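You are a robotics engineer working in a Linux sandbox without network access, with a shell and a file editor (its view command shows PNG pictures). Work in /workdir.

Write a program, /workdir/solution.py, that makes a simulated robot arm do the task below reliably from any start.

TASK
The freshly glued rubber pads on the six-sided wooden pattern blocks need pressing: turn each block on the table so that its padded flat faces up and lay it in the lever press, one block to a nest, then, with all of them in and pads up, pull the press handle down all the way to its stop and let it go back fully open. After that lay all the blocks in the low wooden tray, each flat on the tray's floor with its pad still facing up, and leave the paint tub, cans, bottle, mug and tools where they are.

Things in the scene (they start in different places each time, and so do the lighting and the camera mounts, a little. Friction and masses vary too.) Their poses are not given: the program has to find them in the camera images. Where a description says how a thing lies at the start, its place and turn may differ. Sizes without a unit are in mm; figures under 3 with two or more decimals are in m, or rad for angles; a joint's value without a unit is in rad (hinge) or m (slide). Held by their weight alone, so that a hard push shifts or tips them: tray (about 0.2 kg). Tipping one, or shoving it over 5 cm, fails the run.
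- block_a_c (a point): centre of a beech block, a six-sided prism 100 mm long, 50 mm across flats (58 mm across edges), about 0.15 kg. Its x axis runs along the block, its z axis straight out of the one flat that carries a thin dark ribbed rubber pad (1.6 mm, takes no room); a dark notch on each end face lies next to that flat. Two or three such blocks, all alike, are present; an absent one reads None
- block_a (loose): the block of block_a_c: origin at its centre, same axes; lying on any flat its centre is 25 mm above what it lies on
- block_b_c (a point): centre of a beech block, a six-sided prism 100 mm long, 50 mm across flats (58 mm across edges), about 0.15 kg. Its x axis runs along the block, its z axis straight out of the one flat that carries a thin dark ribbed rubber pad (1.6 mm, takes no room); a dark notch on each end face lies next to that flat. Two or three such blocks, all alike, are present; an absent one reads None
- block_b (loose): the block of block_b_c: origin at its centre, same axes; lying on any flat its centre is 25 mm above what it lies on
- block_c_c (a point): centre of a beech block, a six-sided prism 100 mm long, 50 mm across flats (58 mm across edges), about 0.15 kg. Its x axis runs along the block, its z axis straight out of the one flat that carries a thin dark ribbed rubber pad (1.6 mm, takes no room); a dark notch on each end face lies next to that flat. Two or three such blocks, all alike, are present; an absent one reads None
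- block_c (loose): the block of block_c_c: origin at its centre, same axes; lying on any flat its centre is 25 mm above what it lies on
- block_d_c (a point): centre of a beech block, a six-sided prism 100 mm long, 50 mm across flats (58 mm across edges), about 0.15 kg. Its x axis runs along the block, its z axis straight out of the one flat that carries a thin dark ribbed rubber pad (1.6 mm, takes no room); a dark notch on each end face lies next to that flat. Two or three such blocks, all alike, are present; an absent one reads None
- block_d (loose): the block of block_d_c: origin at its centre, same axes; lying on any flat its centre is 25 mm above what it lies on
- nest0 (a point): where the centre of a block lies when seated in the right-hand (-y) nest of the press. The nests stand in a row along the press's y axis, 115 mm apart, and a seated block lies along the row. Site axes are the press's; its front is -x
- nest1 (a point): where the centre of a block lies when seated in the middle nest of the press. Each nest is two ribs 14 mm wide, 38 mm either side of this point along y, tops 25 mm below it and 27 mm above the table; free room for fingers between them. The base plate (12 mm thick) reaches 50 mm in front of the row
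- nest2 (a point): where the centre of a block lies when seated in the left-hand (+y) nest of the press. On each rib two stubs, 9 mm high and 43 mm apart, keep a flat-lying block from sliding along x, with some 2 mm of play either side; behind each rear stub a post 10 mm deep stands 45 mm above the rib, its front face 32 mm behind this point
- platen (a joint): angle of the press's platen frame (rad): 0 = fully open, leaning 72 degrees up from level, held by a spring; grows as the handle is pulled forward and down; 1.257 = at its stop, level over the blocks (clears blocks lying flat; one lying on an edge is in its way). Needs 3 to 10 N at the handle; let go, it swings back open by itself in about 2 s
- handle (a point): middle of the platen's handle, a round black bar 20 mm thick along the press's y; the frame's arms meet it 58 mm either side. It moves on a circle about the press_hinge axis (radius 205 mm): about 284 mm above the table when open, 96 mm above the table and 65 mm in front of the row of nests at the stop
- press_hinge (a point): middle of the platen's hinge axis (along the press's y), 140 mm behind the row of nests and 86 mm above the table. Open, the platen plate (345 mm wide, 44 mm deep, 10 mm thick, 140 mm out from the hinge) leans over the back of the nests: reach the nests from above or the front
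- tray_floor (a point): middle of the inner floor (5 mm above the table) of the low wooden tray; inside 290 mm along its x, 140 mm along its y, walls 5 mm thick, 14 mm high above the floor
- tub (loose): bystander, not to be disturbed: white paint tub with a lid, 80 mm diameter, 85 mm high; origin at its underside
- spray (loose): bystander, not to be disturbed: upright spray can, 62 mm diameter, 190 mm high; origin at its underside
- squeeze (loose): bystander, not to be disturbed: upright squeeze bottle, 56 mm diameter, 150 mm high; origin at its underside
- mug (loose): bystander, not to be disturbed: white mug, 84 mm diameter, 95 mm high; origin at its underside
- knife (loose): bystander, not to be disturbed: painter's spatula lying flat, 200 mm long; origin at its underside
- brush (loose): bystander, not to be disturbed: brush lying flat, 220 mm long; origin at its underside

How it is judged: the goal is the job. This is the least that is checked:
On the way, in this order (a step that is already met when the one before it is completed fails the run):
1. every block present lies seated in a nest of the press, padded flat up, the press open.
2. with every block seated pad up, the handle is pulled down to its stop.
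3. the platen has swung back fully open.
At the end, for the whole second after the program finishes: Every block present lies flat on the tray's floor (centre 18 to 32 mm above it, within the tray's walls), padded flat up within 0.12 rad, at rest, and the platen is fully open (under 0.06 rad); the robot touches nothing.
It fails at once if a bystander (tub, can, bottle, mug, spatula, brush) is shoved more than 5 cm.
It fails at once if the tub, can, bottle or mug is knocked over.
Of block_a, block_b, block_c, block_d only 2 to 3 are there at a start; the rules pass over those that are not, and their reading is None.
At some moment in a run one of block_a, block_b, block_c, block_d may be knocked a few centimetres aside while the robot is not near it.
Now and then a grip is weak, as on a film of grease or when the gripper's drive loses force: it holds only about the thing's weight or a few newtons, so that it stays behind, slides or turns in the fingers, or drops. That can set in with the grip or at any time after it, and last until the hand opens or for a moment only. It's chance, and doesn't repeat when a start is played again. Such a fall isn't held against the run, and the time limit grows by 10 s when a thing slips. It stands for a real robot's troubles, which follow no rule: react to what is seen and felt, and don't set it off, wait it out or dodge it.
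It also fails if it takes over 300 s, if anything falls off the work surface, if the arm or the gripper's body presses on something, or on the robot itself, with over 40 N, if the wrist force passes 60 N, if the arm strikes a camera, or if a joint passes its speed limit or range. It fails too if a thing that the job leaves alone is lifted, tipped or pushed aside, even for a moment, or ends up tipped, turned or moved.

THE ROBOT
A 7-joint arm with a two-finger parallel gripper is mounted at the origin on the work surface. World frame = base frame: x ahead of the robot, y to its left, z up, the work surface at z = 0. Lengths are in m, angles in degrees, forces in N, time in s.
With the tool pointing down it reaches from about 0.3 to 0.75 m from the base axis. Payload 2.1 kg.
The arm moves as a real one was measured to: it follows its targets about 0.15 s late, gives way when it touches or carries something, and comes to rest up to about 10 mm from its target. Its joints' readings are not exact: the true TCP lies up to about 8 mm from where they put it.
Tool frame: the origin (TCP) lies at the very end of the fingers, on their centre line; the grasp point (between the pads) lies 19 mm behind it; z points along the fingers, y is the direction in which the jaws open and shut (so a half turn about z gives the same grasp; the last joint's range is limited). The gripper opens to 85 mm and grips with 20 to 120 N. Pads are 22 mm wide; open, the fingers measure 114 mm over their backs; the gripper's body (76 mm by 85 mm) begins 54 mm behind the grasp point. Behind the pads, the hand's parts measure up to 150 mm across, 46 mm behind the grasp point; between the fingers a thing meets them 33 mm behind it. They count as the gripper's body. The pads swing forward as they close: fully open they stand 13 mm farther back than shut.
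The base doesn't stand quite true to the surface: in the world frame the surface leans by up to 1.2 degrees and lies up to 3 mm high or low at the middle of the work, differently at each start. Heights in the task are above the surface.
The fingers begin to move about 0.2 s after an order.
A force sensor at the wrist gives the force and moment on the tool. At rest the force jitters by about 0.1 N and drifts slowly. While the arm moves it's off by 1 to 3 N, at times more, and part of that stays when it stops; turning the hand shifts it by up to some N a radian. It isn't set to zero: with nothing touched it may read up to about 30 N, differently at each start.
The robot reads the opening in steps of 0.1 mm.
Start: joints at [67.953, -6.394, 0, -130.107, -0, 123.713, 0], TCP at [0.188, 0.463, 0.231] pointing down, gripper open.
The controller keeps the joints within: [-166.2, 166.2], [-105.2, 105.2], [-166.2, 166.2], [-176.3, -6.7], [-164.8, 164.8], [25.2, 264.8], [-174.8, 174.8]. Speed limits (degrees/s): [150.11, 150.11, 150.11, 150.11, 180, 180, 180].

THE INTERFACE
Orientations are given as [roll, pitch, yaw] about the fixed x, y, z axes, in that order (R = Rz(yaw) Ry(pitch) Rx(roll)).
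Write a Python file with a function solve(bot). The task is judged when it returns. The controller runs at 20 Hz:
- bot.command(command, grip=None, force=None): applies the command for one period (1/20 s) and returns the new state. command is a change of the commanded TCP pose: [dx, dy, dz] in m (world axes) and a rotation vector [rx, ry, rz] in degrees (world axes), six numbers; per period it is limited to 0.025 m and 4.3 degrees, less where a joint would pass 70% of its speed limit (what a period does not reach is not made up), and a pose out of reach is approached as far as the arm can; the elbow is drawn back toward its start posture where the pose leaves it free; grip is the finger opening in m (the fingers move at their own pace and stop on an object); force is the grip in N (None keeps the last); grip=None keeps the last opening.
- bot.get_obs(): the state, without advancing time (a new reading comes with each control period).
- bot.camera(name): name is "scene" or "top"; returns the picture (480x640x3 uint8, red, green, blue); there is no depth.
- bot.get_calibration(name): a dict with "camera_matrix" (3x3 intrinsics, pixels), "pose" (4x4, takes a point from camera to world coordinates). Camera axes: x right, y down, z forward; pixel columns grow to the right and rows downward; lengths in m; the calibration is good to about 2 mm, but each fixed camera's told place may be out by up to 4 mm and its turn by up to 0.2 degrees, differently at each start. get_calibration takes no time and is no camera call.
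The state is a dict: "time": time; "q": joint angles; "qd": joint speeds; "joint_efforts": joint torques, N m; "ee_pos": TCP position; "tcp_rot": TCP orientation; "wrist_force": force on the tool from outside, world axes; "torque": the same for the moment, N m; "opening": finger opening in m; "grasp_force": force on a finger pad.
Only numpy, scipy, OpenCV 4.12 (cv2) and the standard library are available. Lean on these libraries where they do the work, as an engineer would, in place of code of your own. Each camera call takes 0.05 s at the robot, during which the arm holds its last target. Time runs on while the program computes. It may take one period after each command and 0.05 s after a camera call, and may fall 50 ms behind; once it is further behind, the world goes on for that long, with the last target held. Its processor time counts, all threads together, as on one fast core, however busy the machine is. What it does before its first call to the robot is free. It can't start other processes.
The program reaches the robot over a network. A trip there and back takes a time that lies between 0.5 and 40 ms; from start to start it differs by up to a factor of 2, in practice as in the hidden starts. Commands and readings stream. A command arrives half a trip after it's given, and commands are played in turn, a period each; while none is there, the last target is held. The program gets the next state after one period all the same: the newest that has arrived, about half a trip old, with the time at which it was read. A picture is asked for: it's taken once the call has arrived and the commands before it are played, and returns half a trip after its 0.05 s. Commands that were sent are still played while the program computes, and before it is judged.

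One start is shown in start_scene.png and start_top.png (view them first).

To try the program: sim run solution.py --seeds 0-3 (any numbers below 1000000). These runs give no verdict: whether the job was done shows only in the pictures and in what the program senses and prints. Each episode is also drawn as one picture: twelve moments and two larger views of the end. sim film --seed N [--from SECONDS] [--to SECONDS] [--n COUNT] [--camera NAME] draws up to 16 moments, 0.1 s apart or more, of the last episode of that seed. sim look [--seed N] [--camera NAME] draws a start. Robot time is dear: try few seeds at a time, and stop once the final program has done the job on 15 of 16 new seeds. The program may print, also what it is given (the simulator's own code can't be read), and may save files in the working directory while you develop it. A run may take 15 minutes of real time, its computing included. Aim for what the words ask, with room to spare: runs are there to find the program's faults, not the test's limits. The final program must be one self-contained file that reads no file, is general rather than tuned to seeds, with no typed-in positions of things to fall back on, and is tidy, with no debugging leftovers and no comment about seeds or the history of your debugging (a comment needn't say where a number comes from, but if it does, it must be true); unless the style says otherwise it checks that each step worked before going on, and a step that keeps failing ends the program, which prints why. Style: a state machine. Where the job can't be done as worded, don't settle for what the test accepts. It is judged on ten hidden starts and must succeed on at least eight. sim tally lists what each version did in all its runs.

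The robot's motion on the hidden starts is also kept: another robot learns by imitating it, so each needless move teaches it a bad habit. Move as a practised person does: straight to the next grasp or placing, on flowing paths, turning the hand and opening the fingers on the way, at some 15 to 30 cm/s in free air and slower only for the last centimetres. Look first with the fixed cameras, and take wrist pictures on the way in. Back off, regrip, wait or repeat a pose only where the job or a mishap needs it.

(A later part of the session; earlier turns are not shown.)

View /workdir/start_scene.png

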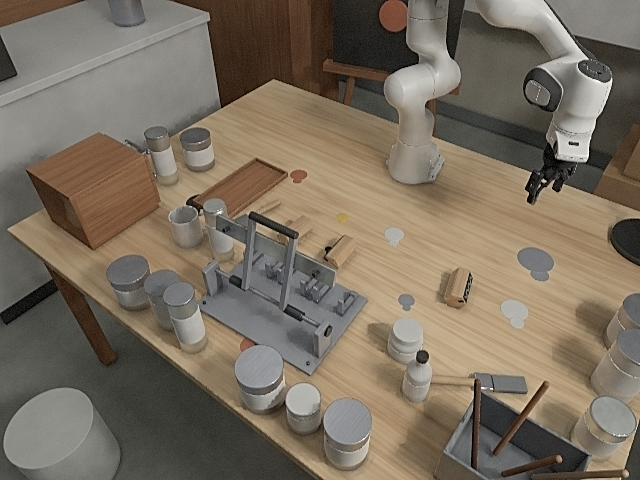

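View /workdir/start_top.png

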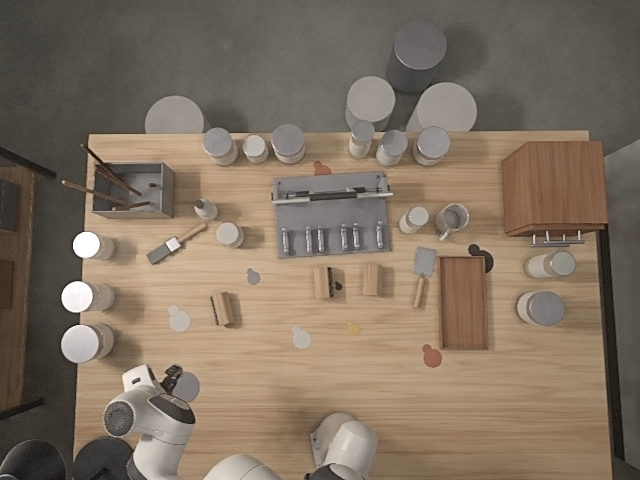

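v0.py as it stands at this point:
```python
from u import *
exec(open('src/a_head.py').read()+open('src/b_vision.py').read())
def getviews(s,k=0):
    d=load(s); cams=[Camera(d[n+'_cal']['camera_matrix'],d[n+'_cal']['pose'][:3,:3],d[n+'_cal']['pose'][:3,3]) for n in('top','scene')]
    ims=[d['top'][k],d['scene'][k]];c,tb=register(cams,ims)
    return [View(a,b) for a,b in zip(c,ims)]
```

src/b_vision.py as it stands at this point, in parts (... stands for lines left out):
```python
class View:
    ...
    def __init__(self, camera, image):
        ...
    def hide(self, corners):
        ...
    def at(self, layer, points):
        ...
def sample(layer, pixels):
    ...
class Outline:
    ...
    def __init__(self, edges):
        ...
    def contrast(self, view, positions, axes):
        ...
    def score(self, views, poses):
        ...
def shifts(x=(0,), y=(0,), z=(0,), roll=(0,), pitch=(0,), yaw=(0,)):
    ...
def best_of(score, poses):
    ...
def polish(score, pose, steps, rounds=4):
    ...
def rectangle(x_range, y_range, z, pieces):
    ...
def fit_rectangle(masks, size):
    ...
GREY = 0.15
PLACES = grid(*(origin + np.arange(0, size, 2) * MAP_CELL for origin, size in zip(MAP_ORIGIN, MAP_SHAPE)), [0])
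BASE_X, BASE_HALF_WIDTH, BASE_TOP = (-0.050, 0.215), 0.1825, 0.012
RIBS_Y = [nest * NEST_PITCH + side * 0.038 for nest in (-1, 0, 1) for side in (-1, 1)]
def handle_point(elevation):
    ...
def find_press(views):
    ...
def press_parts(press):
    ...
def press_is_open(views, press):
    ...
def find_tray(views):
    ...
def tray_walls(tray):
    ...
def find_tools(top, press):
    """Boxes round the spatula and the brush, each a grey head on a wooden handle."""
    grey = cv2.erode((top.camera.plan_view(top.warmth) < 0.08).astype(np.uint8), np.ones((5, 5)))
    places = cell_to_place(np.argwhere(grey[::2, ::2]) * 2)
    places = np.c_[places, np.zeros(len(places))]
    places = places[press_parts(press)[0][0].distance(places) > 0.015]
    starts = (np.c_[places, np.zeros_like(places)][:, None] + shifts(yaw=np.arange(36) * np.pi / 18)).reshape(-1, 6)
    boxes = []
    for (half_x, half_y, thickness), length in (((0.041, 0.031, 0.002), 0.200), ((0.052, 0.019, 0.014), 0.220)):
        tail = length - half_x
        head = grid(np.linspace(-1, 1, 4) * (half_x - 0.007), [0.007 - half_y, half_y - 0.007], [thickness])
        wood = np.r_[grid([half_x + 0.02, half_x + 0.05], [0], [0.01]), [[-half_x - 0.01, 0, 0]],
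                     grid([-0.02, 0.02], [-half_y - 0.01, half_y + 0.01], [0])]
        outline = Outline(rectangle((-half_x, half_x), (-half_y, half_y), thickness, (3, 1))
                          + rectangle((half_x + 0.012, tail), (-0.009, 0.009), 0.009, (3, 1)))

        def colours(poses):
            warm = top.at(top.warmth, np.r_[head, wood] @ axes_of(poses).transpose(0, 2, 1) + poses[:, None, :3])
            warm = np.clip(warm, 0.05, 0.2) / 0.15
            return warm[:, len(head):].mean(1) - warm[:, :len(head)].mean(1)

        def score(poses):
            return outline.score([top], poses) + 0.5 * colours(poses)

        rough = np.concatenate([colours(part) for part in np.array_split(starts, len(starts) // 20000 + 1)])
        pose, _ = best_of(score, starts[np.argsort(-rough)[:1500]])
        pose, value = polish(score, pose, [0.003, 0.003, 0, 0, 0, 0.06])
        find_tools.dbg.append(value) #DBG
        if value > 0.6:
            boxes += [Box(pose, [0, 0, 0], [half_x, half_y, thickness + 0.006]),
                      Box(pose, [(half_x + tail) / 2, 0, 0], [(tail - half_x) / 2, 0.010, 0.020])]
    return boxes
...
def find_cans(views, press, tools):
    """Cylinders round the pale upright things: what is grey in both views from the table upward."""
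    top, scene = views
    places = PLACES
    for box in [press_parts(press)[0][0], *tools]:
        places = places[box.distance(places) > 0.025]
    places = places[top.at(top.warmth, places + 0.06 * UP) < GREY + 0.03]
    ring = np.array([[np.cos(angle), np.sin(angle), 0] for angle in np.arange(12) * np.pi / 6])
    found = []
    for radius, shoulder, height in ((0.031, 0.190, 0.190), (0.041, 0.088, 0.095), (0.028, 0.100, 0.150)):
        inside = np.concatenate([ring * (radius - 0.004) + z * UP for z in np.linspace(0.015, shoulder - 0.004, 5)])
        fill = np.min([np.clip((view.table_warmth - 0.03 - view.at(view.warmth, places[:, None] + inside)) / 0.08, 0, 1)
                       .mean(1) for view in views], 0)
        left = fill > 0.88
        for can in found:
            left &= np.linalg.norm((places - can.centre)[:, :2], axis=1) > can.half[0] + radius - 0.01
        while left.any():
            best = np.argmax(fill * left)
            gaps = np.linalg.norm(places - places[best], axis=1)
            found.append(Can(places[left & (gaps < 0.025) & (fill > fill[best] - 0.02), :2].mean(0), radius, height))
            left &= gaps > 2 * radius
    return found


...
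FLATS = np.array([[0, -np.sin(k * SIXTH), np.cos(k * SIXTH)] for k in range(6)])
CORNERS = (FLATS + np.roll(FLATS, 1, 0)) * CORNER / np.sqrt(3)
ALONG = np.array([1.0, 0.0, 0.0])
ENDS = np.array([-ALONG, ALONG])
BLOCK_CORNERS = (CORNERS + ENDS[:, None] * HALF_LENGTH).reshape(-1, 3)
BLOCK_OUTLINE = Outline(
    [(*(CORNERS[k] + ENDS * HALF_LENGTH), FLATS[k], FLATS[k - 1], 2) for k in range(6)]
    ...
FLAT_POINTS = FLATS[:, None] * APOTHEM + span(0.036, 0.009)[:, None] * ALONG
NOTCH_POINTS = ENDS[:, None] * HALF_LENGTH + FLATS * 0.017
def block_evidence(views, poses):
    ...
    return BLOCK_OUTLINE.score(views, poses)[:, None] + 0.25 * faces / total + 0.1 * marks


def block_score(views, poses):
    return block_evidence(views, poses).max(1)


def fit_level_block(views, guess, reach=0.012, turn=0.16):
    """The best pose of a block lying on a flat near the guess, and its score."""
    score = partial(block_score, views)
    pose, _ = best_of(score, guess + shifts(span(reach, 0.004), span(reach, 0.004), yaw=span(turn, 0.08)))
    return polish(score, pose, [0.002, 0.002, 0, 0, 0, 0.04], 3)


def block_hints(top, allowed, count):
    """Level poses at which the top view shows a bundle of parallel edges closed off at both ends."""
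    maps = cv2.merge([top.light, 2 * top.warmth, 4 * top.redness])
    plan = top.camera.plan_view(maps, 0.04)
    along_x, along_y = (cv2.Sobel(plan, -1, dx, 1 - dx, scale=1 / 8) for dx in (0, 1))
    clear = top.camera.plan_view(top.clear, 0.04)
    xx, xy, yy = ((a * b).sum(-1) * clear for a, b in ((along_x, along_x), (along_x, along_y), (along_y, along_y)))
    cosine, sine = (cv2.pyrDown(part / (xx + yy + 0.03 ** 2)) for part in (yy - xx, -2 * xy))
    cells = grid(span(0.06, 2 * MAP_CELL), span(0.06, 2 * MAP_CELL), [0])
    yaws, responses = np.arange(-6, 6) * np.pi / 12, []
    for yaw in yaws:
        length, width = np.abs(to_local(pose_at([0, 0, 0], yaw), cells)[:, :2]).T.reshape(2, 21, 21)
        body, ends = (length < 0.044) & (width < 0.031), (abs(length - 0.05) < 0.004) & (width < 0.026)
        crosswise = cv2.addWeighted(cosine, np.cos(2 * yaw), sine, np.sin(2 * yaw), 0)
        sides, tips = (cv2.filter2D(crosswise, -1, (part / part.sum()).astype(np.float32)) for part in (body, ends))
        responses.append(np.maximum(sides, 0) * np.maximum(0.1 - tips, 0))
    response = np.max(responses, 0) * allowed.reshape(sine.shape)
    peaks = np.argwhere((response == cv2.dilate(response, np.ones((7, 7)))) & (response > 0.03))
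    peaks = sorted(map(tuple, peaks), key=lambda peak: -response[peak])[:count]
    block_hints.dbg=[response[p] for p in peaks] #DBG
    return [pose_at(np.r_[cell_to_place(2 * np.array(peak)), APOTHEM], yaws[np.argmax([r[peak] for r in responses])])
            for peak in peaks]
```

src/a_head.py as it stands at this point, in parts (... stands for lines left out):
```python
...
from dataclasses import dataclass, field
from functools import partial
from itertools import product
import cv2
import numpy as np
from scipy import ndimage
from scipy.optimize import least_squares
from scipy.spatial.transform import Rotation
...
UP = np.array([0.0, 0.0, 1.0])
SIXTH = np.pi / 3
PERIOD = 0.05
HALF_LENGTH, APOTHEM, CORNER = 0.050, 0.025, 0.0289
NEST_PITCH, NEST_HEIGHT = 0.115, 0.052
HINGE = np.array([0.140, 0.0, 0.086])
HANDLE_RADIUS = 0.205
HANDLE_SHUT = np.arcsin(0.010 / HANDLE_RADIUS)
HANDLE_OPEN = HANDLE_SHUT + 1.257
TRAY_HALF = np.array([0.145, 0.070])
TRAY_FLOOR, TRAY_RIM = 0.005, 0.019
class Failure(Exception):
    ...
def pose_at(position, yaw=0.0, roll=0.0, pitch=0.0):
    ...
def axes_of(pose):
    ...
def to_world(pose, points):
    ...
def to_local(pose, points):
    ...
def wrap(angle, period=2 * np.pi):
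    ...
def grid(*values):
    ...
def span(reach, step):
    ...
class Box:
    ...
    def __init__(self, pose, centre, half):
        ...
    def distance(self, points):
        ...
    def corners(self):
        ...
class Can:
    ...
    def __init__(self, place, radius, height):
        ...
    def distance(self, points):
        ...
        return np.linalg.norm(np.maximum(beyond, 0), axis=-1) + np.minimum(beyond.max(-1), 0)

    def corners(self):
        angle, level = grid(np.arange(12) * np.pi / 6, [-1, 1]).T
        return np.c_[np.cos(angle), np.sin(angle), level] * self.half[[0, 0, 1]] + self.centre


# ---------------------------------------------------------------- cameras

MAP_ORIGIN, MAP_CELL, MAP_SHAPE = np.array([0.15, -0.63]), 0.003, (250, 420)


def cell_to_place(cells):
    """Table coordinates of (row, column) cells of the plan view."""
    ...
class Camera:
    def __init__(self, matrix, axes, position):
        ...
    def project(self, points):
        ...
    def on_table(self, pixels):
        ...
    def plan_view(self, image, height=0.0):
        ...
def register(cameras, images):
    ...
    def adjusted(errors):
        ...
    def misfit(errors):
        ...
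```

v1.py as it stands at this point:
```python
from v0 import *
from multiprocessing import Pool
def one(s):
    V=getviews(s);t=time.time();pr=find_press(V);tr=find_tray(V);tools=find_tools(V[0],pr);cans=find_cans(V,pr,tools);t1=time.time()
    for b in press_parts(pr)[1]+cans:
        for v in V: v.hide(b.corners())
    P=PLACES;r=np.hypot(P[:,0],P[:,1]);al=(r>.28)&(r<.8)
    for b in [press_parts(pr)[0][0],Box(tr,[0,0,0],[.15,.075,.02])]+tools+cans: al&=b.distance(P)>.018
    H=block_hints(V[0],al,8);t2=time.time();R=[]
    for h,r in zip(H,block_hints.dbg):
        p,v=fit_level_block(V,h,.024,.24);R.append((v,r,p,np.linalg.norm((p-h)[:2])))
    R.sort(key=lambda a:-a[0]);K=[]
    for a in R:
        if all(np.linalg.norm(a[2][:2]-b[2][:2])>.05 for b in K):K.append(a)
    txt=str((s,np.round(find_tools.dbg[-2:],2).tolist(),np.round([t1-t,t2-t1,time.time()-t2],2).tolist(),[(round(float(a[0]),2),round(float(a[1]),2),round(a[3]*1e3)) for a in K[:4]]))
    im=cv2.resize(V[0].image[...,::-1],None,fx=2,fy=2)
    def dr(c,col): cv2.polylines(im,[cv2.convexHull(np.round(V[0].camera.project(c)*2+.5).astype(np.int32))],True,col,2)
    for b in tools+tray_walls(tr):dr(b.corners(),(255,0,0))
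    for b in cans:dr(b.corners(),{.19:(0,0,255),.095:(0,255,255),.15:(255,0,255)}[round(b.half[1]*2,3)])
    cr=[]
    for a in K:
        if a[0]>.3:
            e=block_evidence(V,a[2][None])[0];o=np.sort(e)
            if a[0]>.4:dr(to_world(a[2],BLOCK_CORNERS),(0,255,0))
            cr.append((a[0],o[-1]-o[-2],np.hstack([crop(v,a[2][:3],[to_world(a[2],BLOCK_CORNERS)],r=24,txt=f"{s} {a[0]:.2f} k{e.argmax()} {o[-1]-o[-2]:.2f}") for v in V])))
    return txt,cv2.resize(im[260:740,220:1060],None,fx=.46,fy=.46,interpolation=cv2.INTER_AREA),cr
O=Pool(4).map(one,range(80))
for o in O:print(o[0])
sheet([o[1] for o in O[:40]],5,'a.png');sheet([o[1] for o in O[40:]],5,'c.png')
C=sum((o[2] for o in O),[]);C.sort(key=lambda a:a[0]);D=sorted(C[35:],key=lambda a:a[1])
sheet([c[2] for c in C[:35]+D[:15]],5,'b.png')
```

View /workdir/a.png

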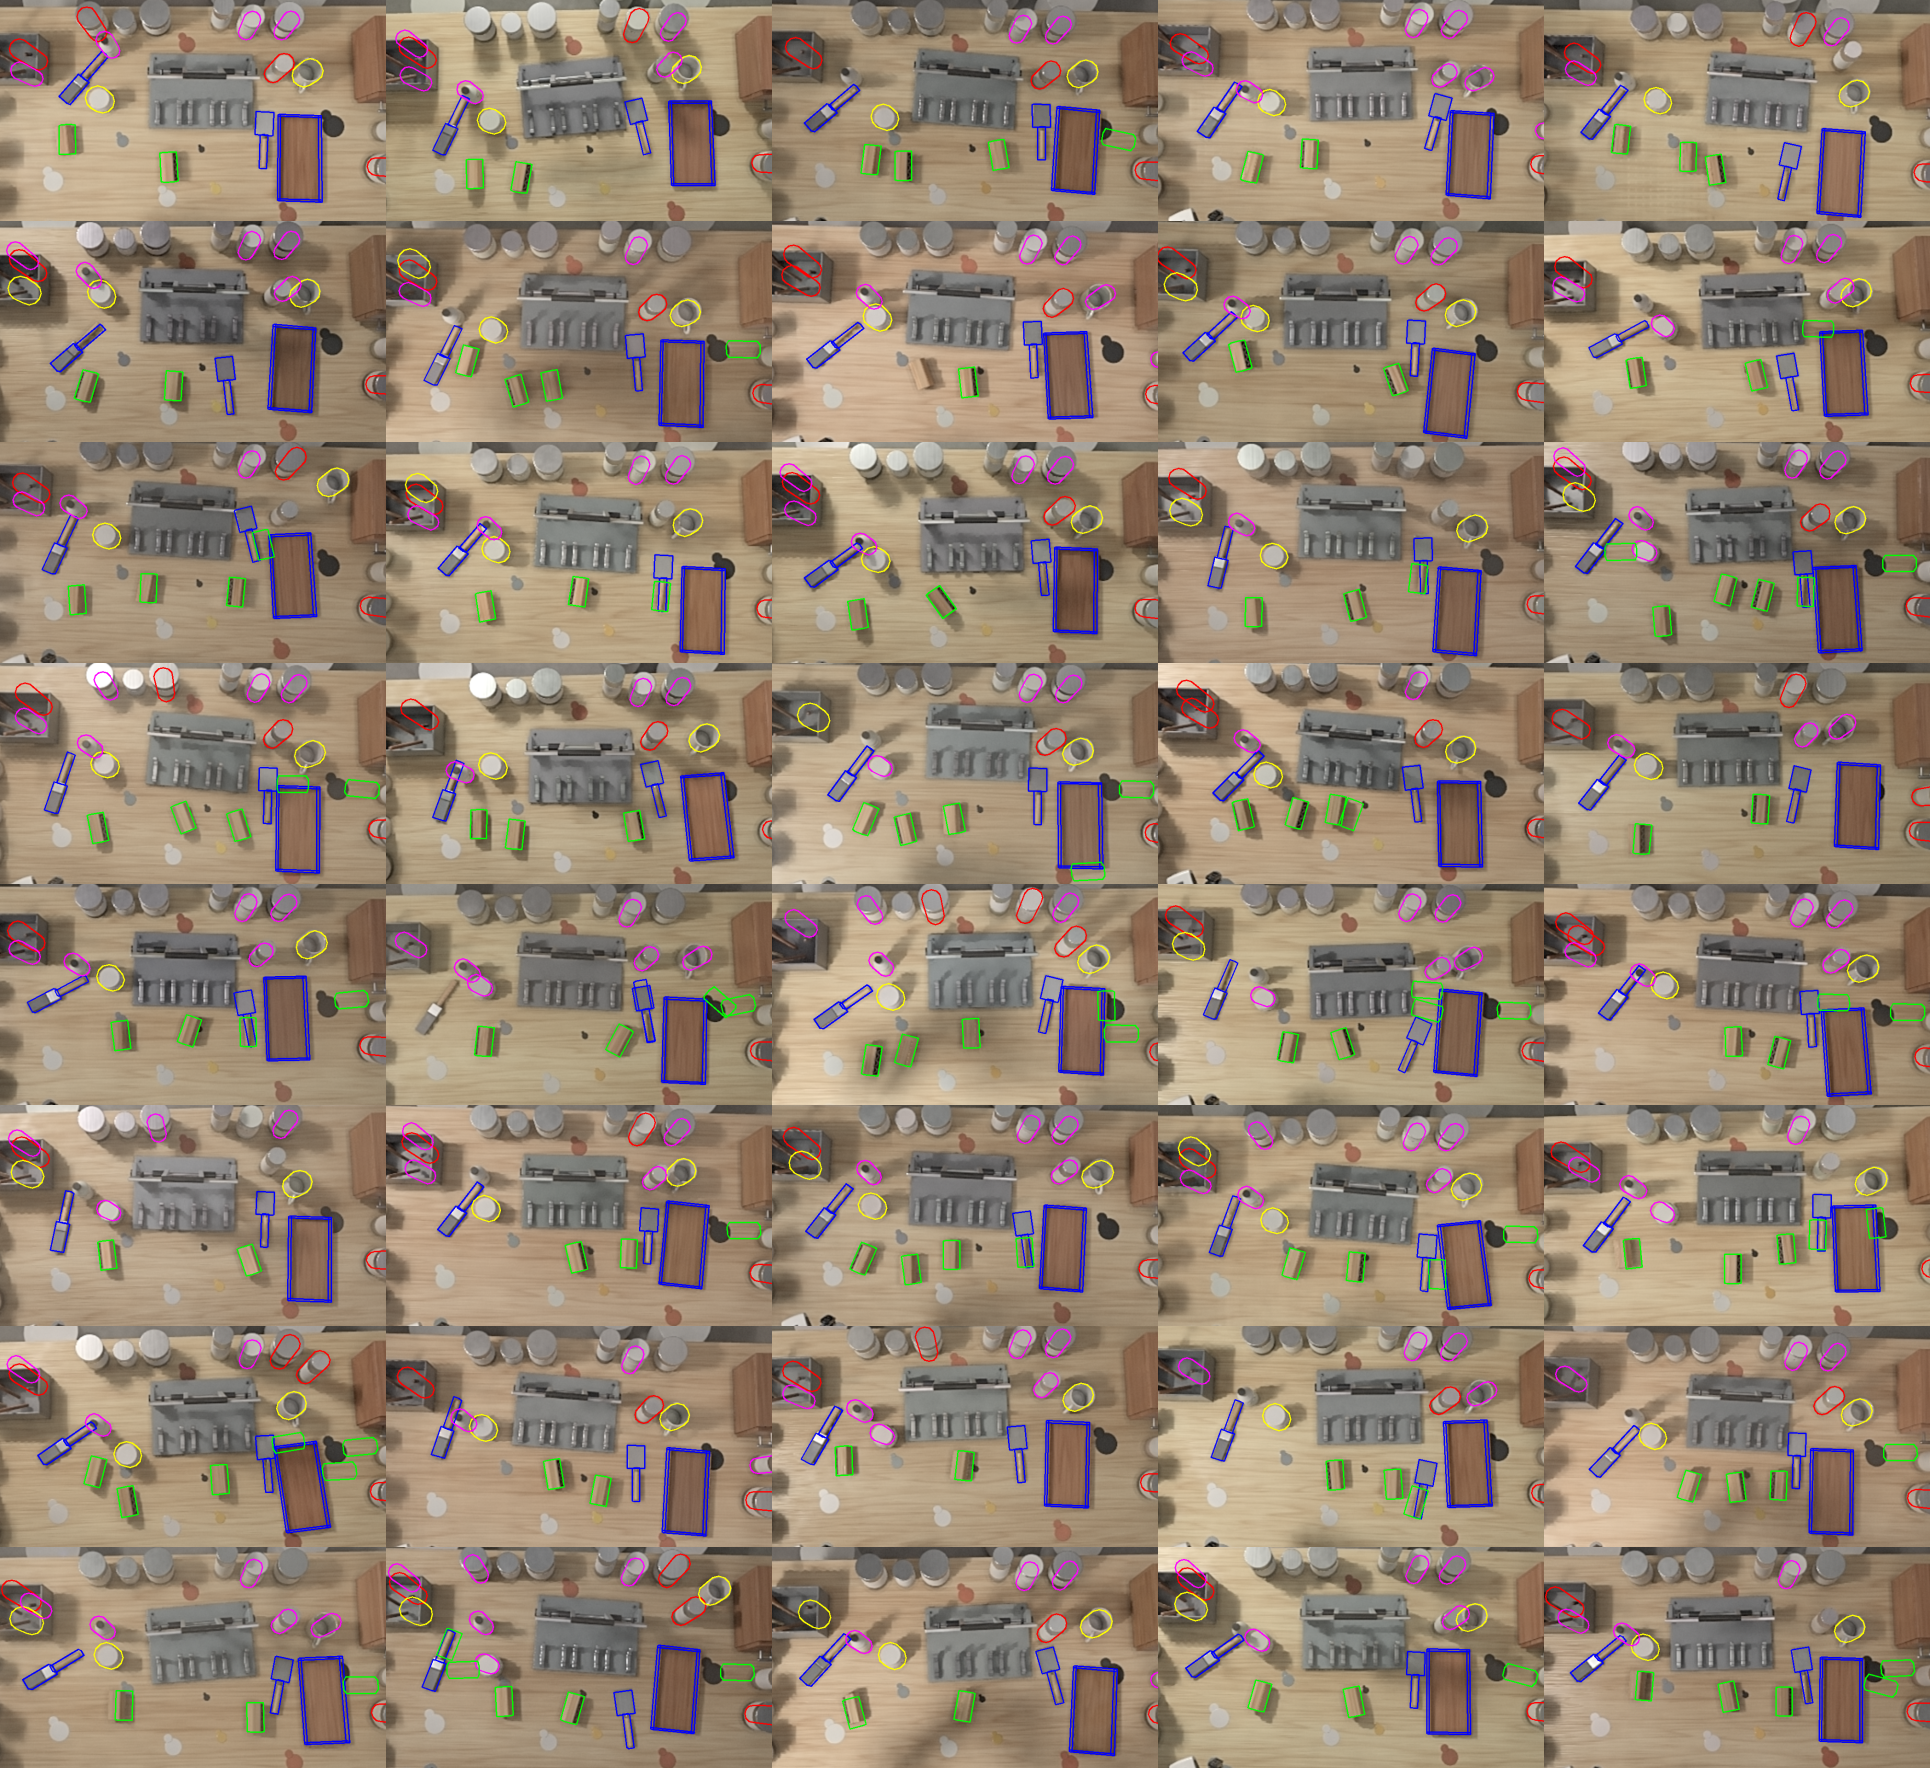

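```bash
cd /workdir; rm -f a.png b.png c.png; python3 - <<'E'
s=open('src/b_vision.py').read()
s=s.replace("plan_view(top.warmth) < 0.08)","plan_view(top.warmth) < GREY)")
s=s.replace("    places = places[press_parts(press)[0][0].distance(places) > 0.015]","    places = places[(press_parts(press)[0][0].distance(places) > 0.015) & (np.linalg.norm(places, axis=1) < 0.88)]")
s=s.replace("ring * (radius - 0.004) + z * UP for z in np.linspace(0.015, shoulder - 0.004, 5)","ring * (radius - 0.005) + z * UP for z in np.linspace(0.03, shoulder - 0.004, 5)").replace("view.table_warmth - 0.03 - view.at(view.warmth, places[:, None] + inside)) / 0.08","view.table_warmth - 0.025 - view.at(view.warmth, places[:, None] + inside)) / 0.05").replace("fill > 0.88","fill > 0.9")
a=s.index("def fit_level_block"); b=s.index("def block_hints")
s=s[:a]+'''def fit_level_block(views, guess, along=0.012, across=0.012, turn=0.16):
    """The best pose of a block lying on a flat within the given reach of the guess, and its score."""
    offsets = shifts(span(along, 0.004), span(across, 0.003), yaw=span(turn, 0.08))
    offsets[:, :3] = to_world(pose_at(np.zeros(3), guess[5]), offsets[:, :3])
    return refine_block(views, guess + offsets, [0.002, 0.002, 0, 0, 0, 0.04])


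def refine_block(views, poses, steps):
    score = partial(block_score, views)
    if len(poses) > 150:
        rough = [BLOCK_OUTLINE.score(views, part) for part in np.array_split(poses, len(poses) // 1000 + 1)]
        poses = poses[np.argsort(-np.concatenate(rough))[:100 + len(poses) // 20]]
    return polish(score, best_of(score, poses)[0], steps, 3)


'''+s[b:]
s+='''

def find_table_blocks(views, solids, hints=7):
    """(score, pose) of what may be blocks lying on the table clear of the solids, best first."""
    radius = np.linalg.norm(PLACES, axis=1)
    allowed = (radius > 0.25) & (radius < 0.75)
    allowed[allowed] = clearance(PLACES[allowed], solids) > 0.012
    body = grid(span(0.04, 0.02), span(0.015, 0.015), [-0.018])
    fits = [fit_level_block(views, hint, 0.016, 0.042, 0.24) for hint in block_hints(views[0], allowed, hints)]
    found = []
    for pose, score in sorted(fits, key=lambda fit: -fit[1]):
        if clearance(to_world(pose, body), solids + [block_box(other) for _, other in found]).min() > 0:
            found.append((score, pose))
    return found


def block_box(pose):
    return Box(pose, [0, 0, 0], [HALF_LENGTH, CORNER, APOTHEM])
'''
open('src/b_vision.py','w').write(s)
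s=open('src/a_head.py').read()
s=s.replace('''# ---------------------------------------------------------------- cameras''','''def clearance(points, solids):
    """Each point's distance from the nearest of the solids."""
    return np.min([np.ones(points.shape[:-1])] + [solid.distance(points) for solid in solids], 0)


# ---------------------------------------------------------------- cameras''')
open('src/a_head.py','w').write(s)
s=open('v1.py').read()
a=s.index("    P=PLACES"); b=s.index("    im=cv2.resize")
s=s[:a]+'''    K=[(a,0,p) for a,p in find_table_blocks(V,[press_parts(pr)[0][0],Box(tr,[0,0,0],[.15,.075,.02])]+tools+cans)]
    txt=str((s,np.round(find_tools.dbg[-2:],2).tolist(),np.round([t1-t,time.time()-t1],2).tolist(),[round(float(a[0]),2) for a in K[:4]]))
'''+s[b:]
s=s.replace("a[0]>.3:","a[0]>.36:")
open('v1.py','w').write(s)
E
OMP_NUM_THREADS=1 python3 v1.py | paste - -
```

View /workdir/c.png

View /workdir/b.png

```text
(0, [0.93, 0.93], [0.25, 0.36], [0.85, 0.77, 0.21, 0.1])	(1, [0.81, 0.97], [0.23, 0.33], [0.77, 0.71, 0.24, 0.21])
(2, [0.92, 0.93], [0.21, 0.34], [0.79, 0.79, 0.59, 0.18])	(3, [0.92, 0.93], [0.24, 0.35], [0.85, 0.71, 0.32, 0.05])
(4, [0.88, 0.91], [0.21, 0.34], [0.87, 0.86, 0.77, 0.29])	(5, [0.92, 0.94], [0.25, 0.35], [0.83, 0.69, 0.33, 0.07])
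(6, [0.91, 0.97], [0.22, 0.33], [0.71, 0.61, 0.6, 0.31])	(7, [0.89, 0.94], [0.23, 0.36], [0.83, 0.73, 0.33, 0.26])
(8, [1.07, 1.03], [0.26, 0.36], [0.83, 0.67, 0.51, 0.11])	(9, [0.87, 0.91], [0.2, 0.34], [0.89, 0.72, 0.26])
(10, [0.93, 0.99], [0.21, 0.34], [0.81, 0.79, 0.67, 0.52])	(11, [0.82, 0.96], [0.22, 0.33], [0.85, 0.78, 0.26, 0.04])
(12, [0.9, 0.97], [0.24, 0.34], [0.9, 0.72, 0.39, -0.01])	(13, [0.9, 1.05], [0.23, 0.36], [0.82, 0.69, 0.39, -0.0])
(14, [0.9, 1.03], [0.26, 0.35], [0.73, 0.67, 0.61, 0.32])	(15, [0.91, 0.92], [0.25, 0.35], [0.75, 0.65, 0.57, 0.26])
(16, [0.91, 0.95], [0.24, 0.36], [0.85, 0.73, 0.7, 0.28])	(17, [0.89, 0.92], [0.26, 0.35], [0.84, 0.8, 0.73, 0.28])
(18, [0.93, 0.96], [0.24, 0.36], [0.8, 0.68, 0.55, 0.27])	(19, [0.85, 0.94], [0.21, 0.36], [0.84, 0.79, 0.34, 0.09])
(20, [0.82, 1.01], [0.24, 0.36], [0.73, 0.69, 0.29, 0.15])	(21, [0.8, 0.86], [0.21, 0.35], [0.9, 0.7, 0.34, 0.01])
(22, [0.96, 0.9], [0.24, 0.33], [0.76, 0.64, 0.62, 0.46])	(23, [0.93, 0.95], [0.22, 0.36], [0.88, 0.7, 0.43, 0.42])
(24, [0.82, 0.92], [0.22, 0.35], [0.79, 0.67, 0.44, 0.3])	(25, [0.89, 1.01], [0.23, 0.36], [0.88, 0.7, 0.23, 0.23])
(26, [0.99, 1.01], [0.22, 0.34], [0.84, 0.67, 0.3, 0.06])	(27, [0.89, 0.95], [0.24, 0.32], [0.84, 0.8, 0.72, 0.15])
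(28, [0.95, 0.95], [0.23, 0.35], [0.74, 0.64, 0.4, 0.34])	(29, [0.99, 0.96], [0.22, 0.35], [0.79, 0.73, 0.67, 0.31])
(30, [0.8, 0.88], [0.22, 0.36], [0.83, 0.7, 0.63, 0.41])	(31, [0.89, 0.92], [0.23, 0.35], [0.86, 0.67, 0.38, 0.34])
(32, [0.76, 0.99], [0.23, 0.33], [0.84, 0.66, 0.38, 0.31])	(33, [0.83, 0.97], [0.22, 0.35], [0.86, 0.78, 0.32, 0.25])
(34, [0.81, 0.77], [0.2, 0.35], [0.73, 0.71, 0.65, 0.39])	(35, [0.88, 0.89], [0.2, 0.36], [0.63, 0.62, 0.22, 0.2])
(36, [1.0, 1.05], [0.21, 0.35], [0.84, 0.65, 0.4, 0.02])	(37, [0.96, 0.88], [0.22, 0.33], [0.73, 0.64, 0.21, 0.2])
(38, [0.8, 0.99], [0.23, 0.36], [0.78, 0.71, 0.37, 0.1])	(39, [0.92, 0.95], [0.23, 0.36], [0.74, 0.66, 0.65, 0.12])
(40, [0.96, 0.78], [0.21, 0.37], [0.79, 0.55, 0.23, 0.22])	(41, [0.72, 0.92], [0.19, 0.34], [0.81, 0.76, 0.7, 0.42])
(42, [0.77, 0.97], [0.22, 0.35], [0.85, 0.77, 0.44, 0.3])	(43, [0.96, 0.94], [0.22, 0.37], [0.82, 0.76, 0.45, 0.29])
(44, [0.75, 0.97], [0.23, 0.35], [0.83, 0.64, 0.41, 0.27])	(45, [0.84, 0.86], [0.2, 0.36], [0.75, 0.74, 0.62, 0.2])
(46, [0.96, 0.99], [0.24, 0.34], [0.83, 0.81, 0.63, 0.15])	(47, [0.94, 0.87], [0.22, 0.34], [0.81, 0.81, 0.38, 0.38])
(48, [0.92, 0.91], [0.23, 0.36], [0.7, 0.62, 0.55, 0.11])	(49, [0.77, 0.8], [0.22, 0.35], [0.79, 0.67, 0.29, 0.25])
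(50, [0.97, 0.95], [0.22, 0.36], [0.76, 0.71, 0.38, 0.28])	(51, [0.79, 0.9], [0.25, 0.34], [0.87, 0.77, 0.66, 0.42])
(52, [1.08, 0.99], [0.23, 0.34], [0.84, 0.7, 0.04])	(53, [0.89, 0.99], [0.22, 0.37], [0.83, 0.69, 0.67, 0.35])
(54, [0.9, 0.93], [0.23, 0.34], [0.79, 0.72, 0.32, 0.21])	(55, [0.86, 0.98], [0.22, 0.37], [0.8, 0.67, 0.58, 0.4])
(56, [0.94, 0.95], [0.22, 0.33], [0.88, 0.73, 0.21])	(57, [0.85, 0.92], [0.24, 0.34], [0.85, 0.74, 0.72, 0.25])
(58, [0.81, 0.81], [0.21, 0.37], [0.8, 0.66, 0.38, 0.26])	(59, [0.89, 0.94], [0.23, 0.35], [0.84, 0.76, 0.61, 0.42])
(60, [0.95, 0.92], [0.22, 0.35], [0.74, 0.65, 0.33, 0.06])	(61, [0.86, 0.97], [0.25, 0.35], [0.82, 0.8, 0.71, 0.27])
(62, [0.94, 0.95], [0.22, 0.37], [0.81, 0.75, 0.5, 0.24])	(63, [0.86, 0.87], [0.22, 0.34], [0.83, 0.71, 0.32, 0.1])
(64, [0.83, 0.96], [0.22, 0.35], [0.87, 0.57, 0.34, 0.24])	(65, [1.01, 0.93], [0.21, 0.35], [0.73, 0.73, 0.02])
(66, [0.97, 0.61], [0.24, 0.35], [0.88, 0.78, 0.7, 0.38])	(67, [0.79, 0.89], [0.24, 0.36], [0.81, 0.78, 0.76, 0.43])
(68, [0.95, 0.91], [0.24, 0.33], [0.87, 0.65, 0.43, 0.41])	(69, [0.91, 0.96], [0.22, 0.34], [0.79, 0.43, 0.4, 0.29])
(70, [0.83, 0.87], [0.21, 0.34], [0.88, 0.6, 0.53, 0.26])	(71, [0.68, 0.88], [0.2, 0.35], [0.71, 0.64, 0.15, -0.05])
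(72, [0.71, 0.87], [0.21, 0.36], [0.77, 0.64, 0.64, 0.36])	(73, [1.04, 0.98], [0.26, 0.36], [0.85, 0.79, 0.28, 0.12])
(74, [0.94, 0.97], [0.22, 0.34], [0.89, 0.67, 0.27])	(75, [0.96, 0.97], [0.22, 0.37], [0.86, 0.7, 0.4, 0.33])
(76, [0.8, 0.87], [0.18, 0.37], [0.73, 0.68, 0.28, 0.15])	(77, [0.99, 0.96], [0.26, 0.37], [0.85, 0.81, 0.4, 0.25])
(78, [1.01, 0.97], [0.25, 0.35], [0.83, 0.76, 0.72, 0.29])	(79, [0.85, 0.85], [0.21, 0.35], [0.79, 0.77, 0.66, 0.41])
```

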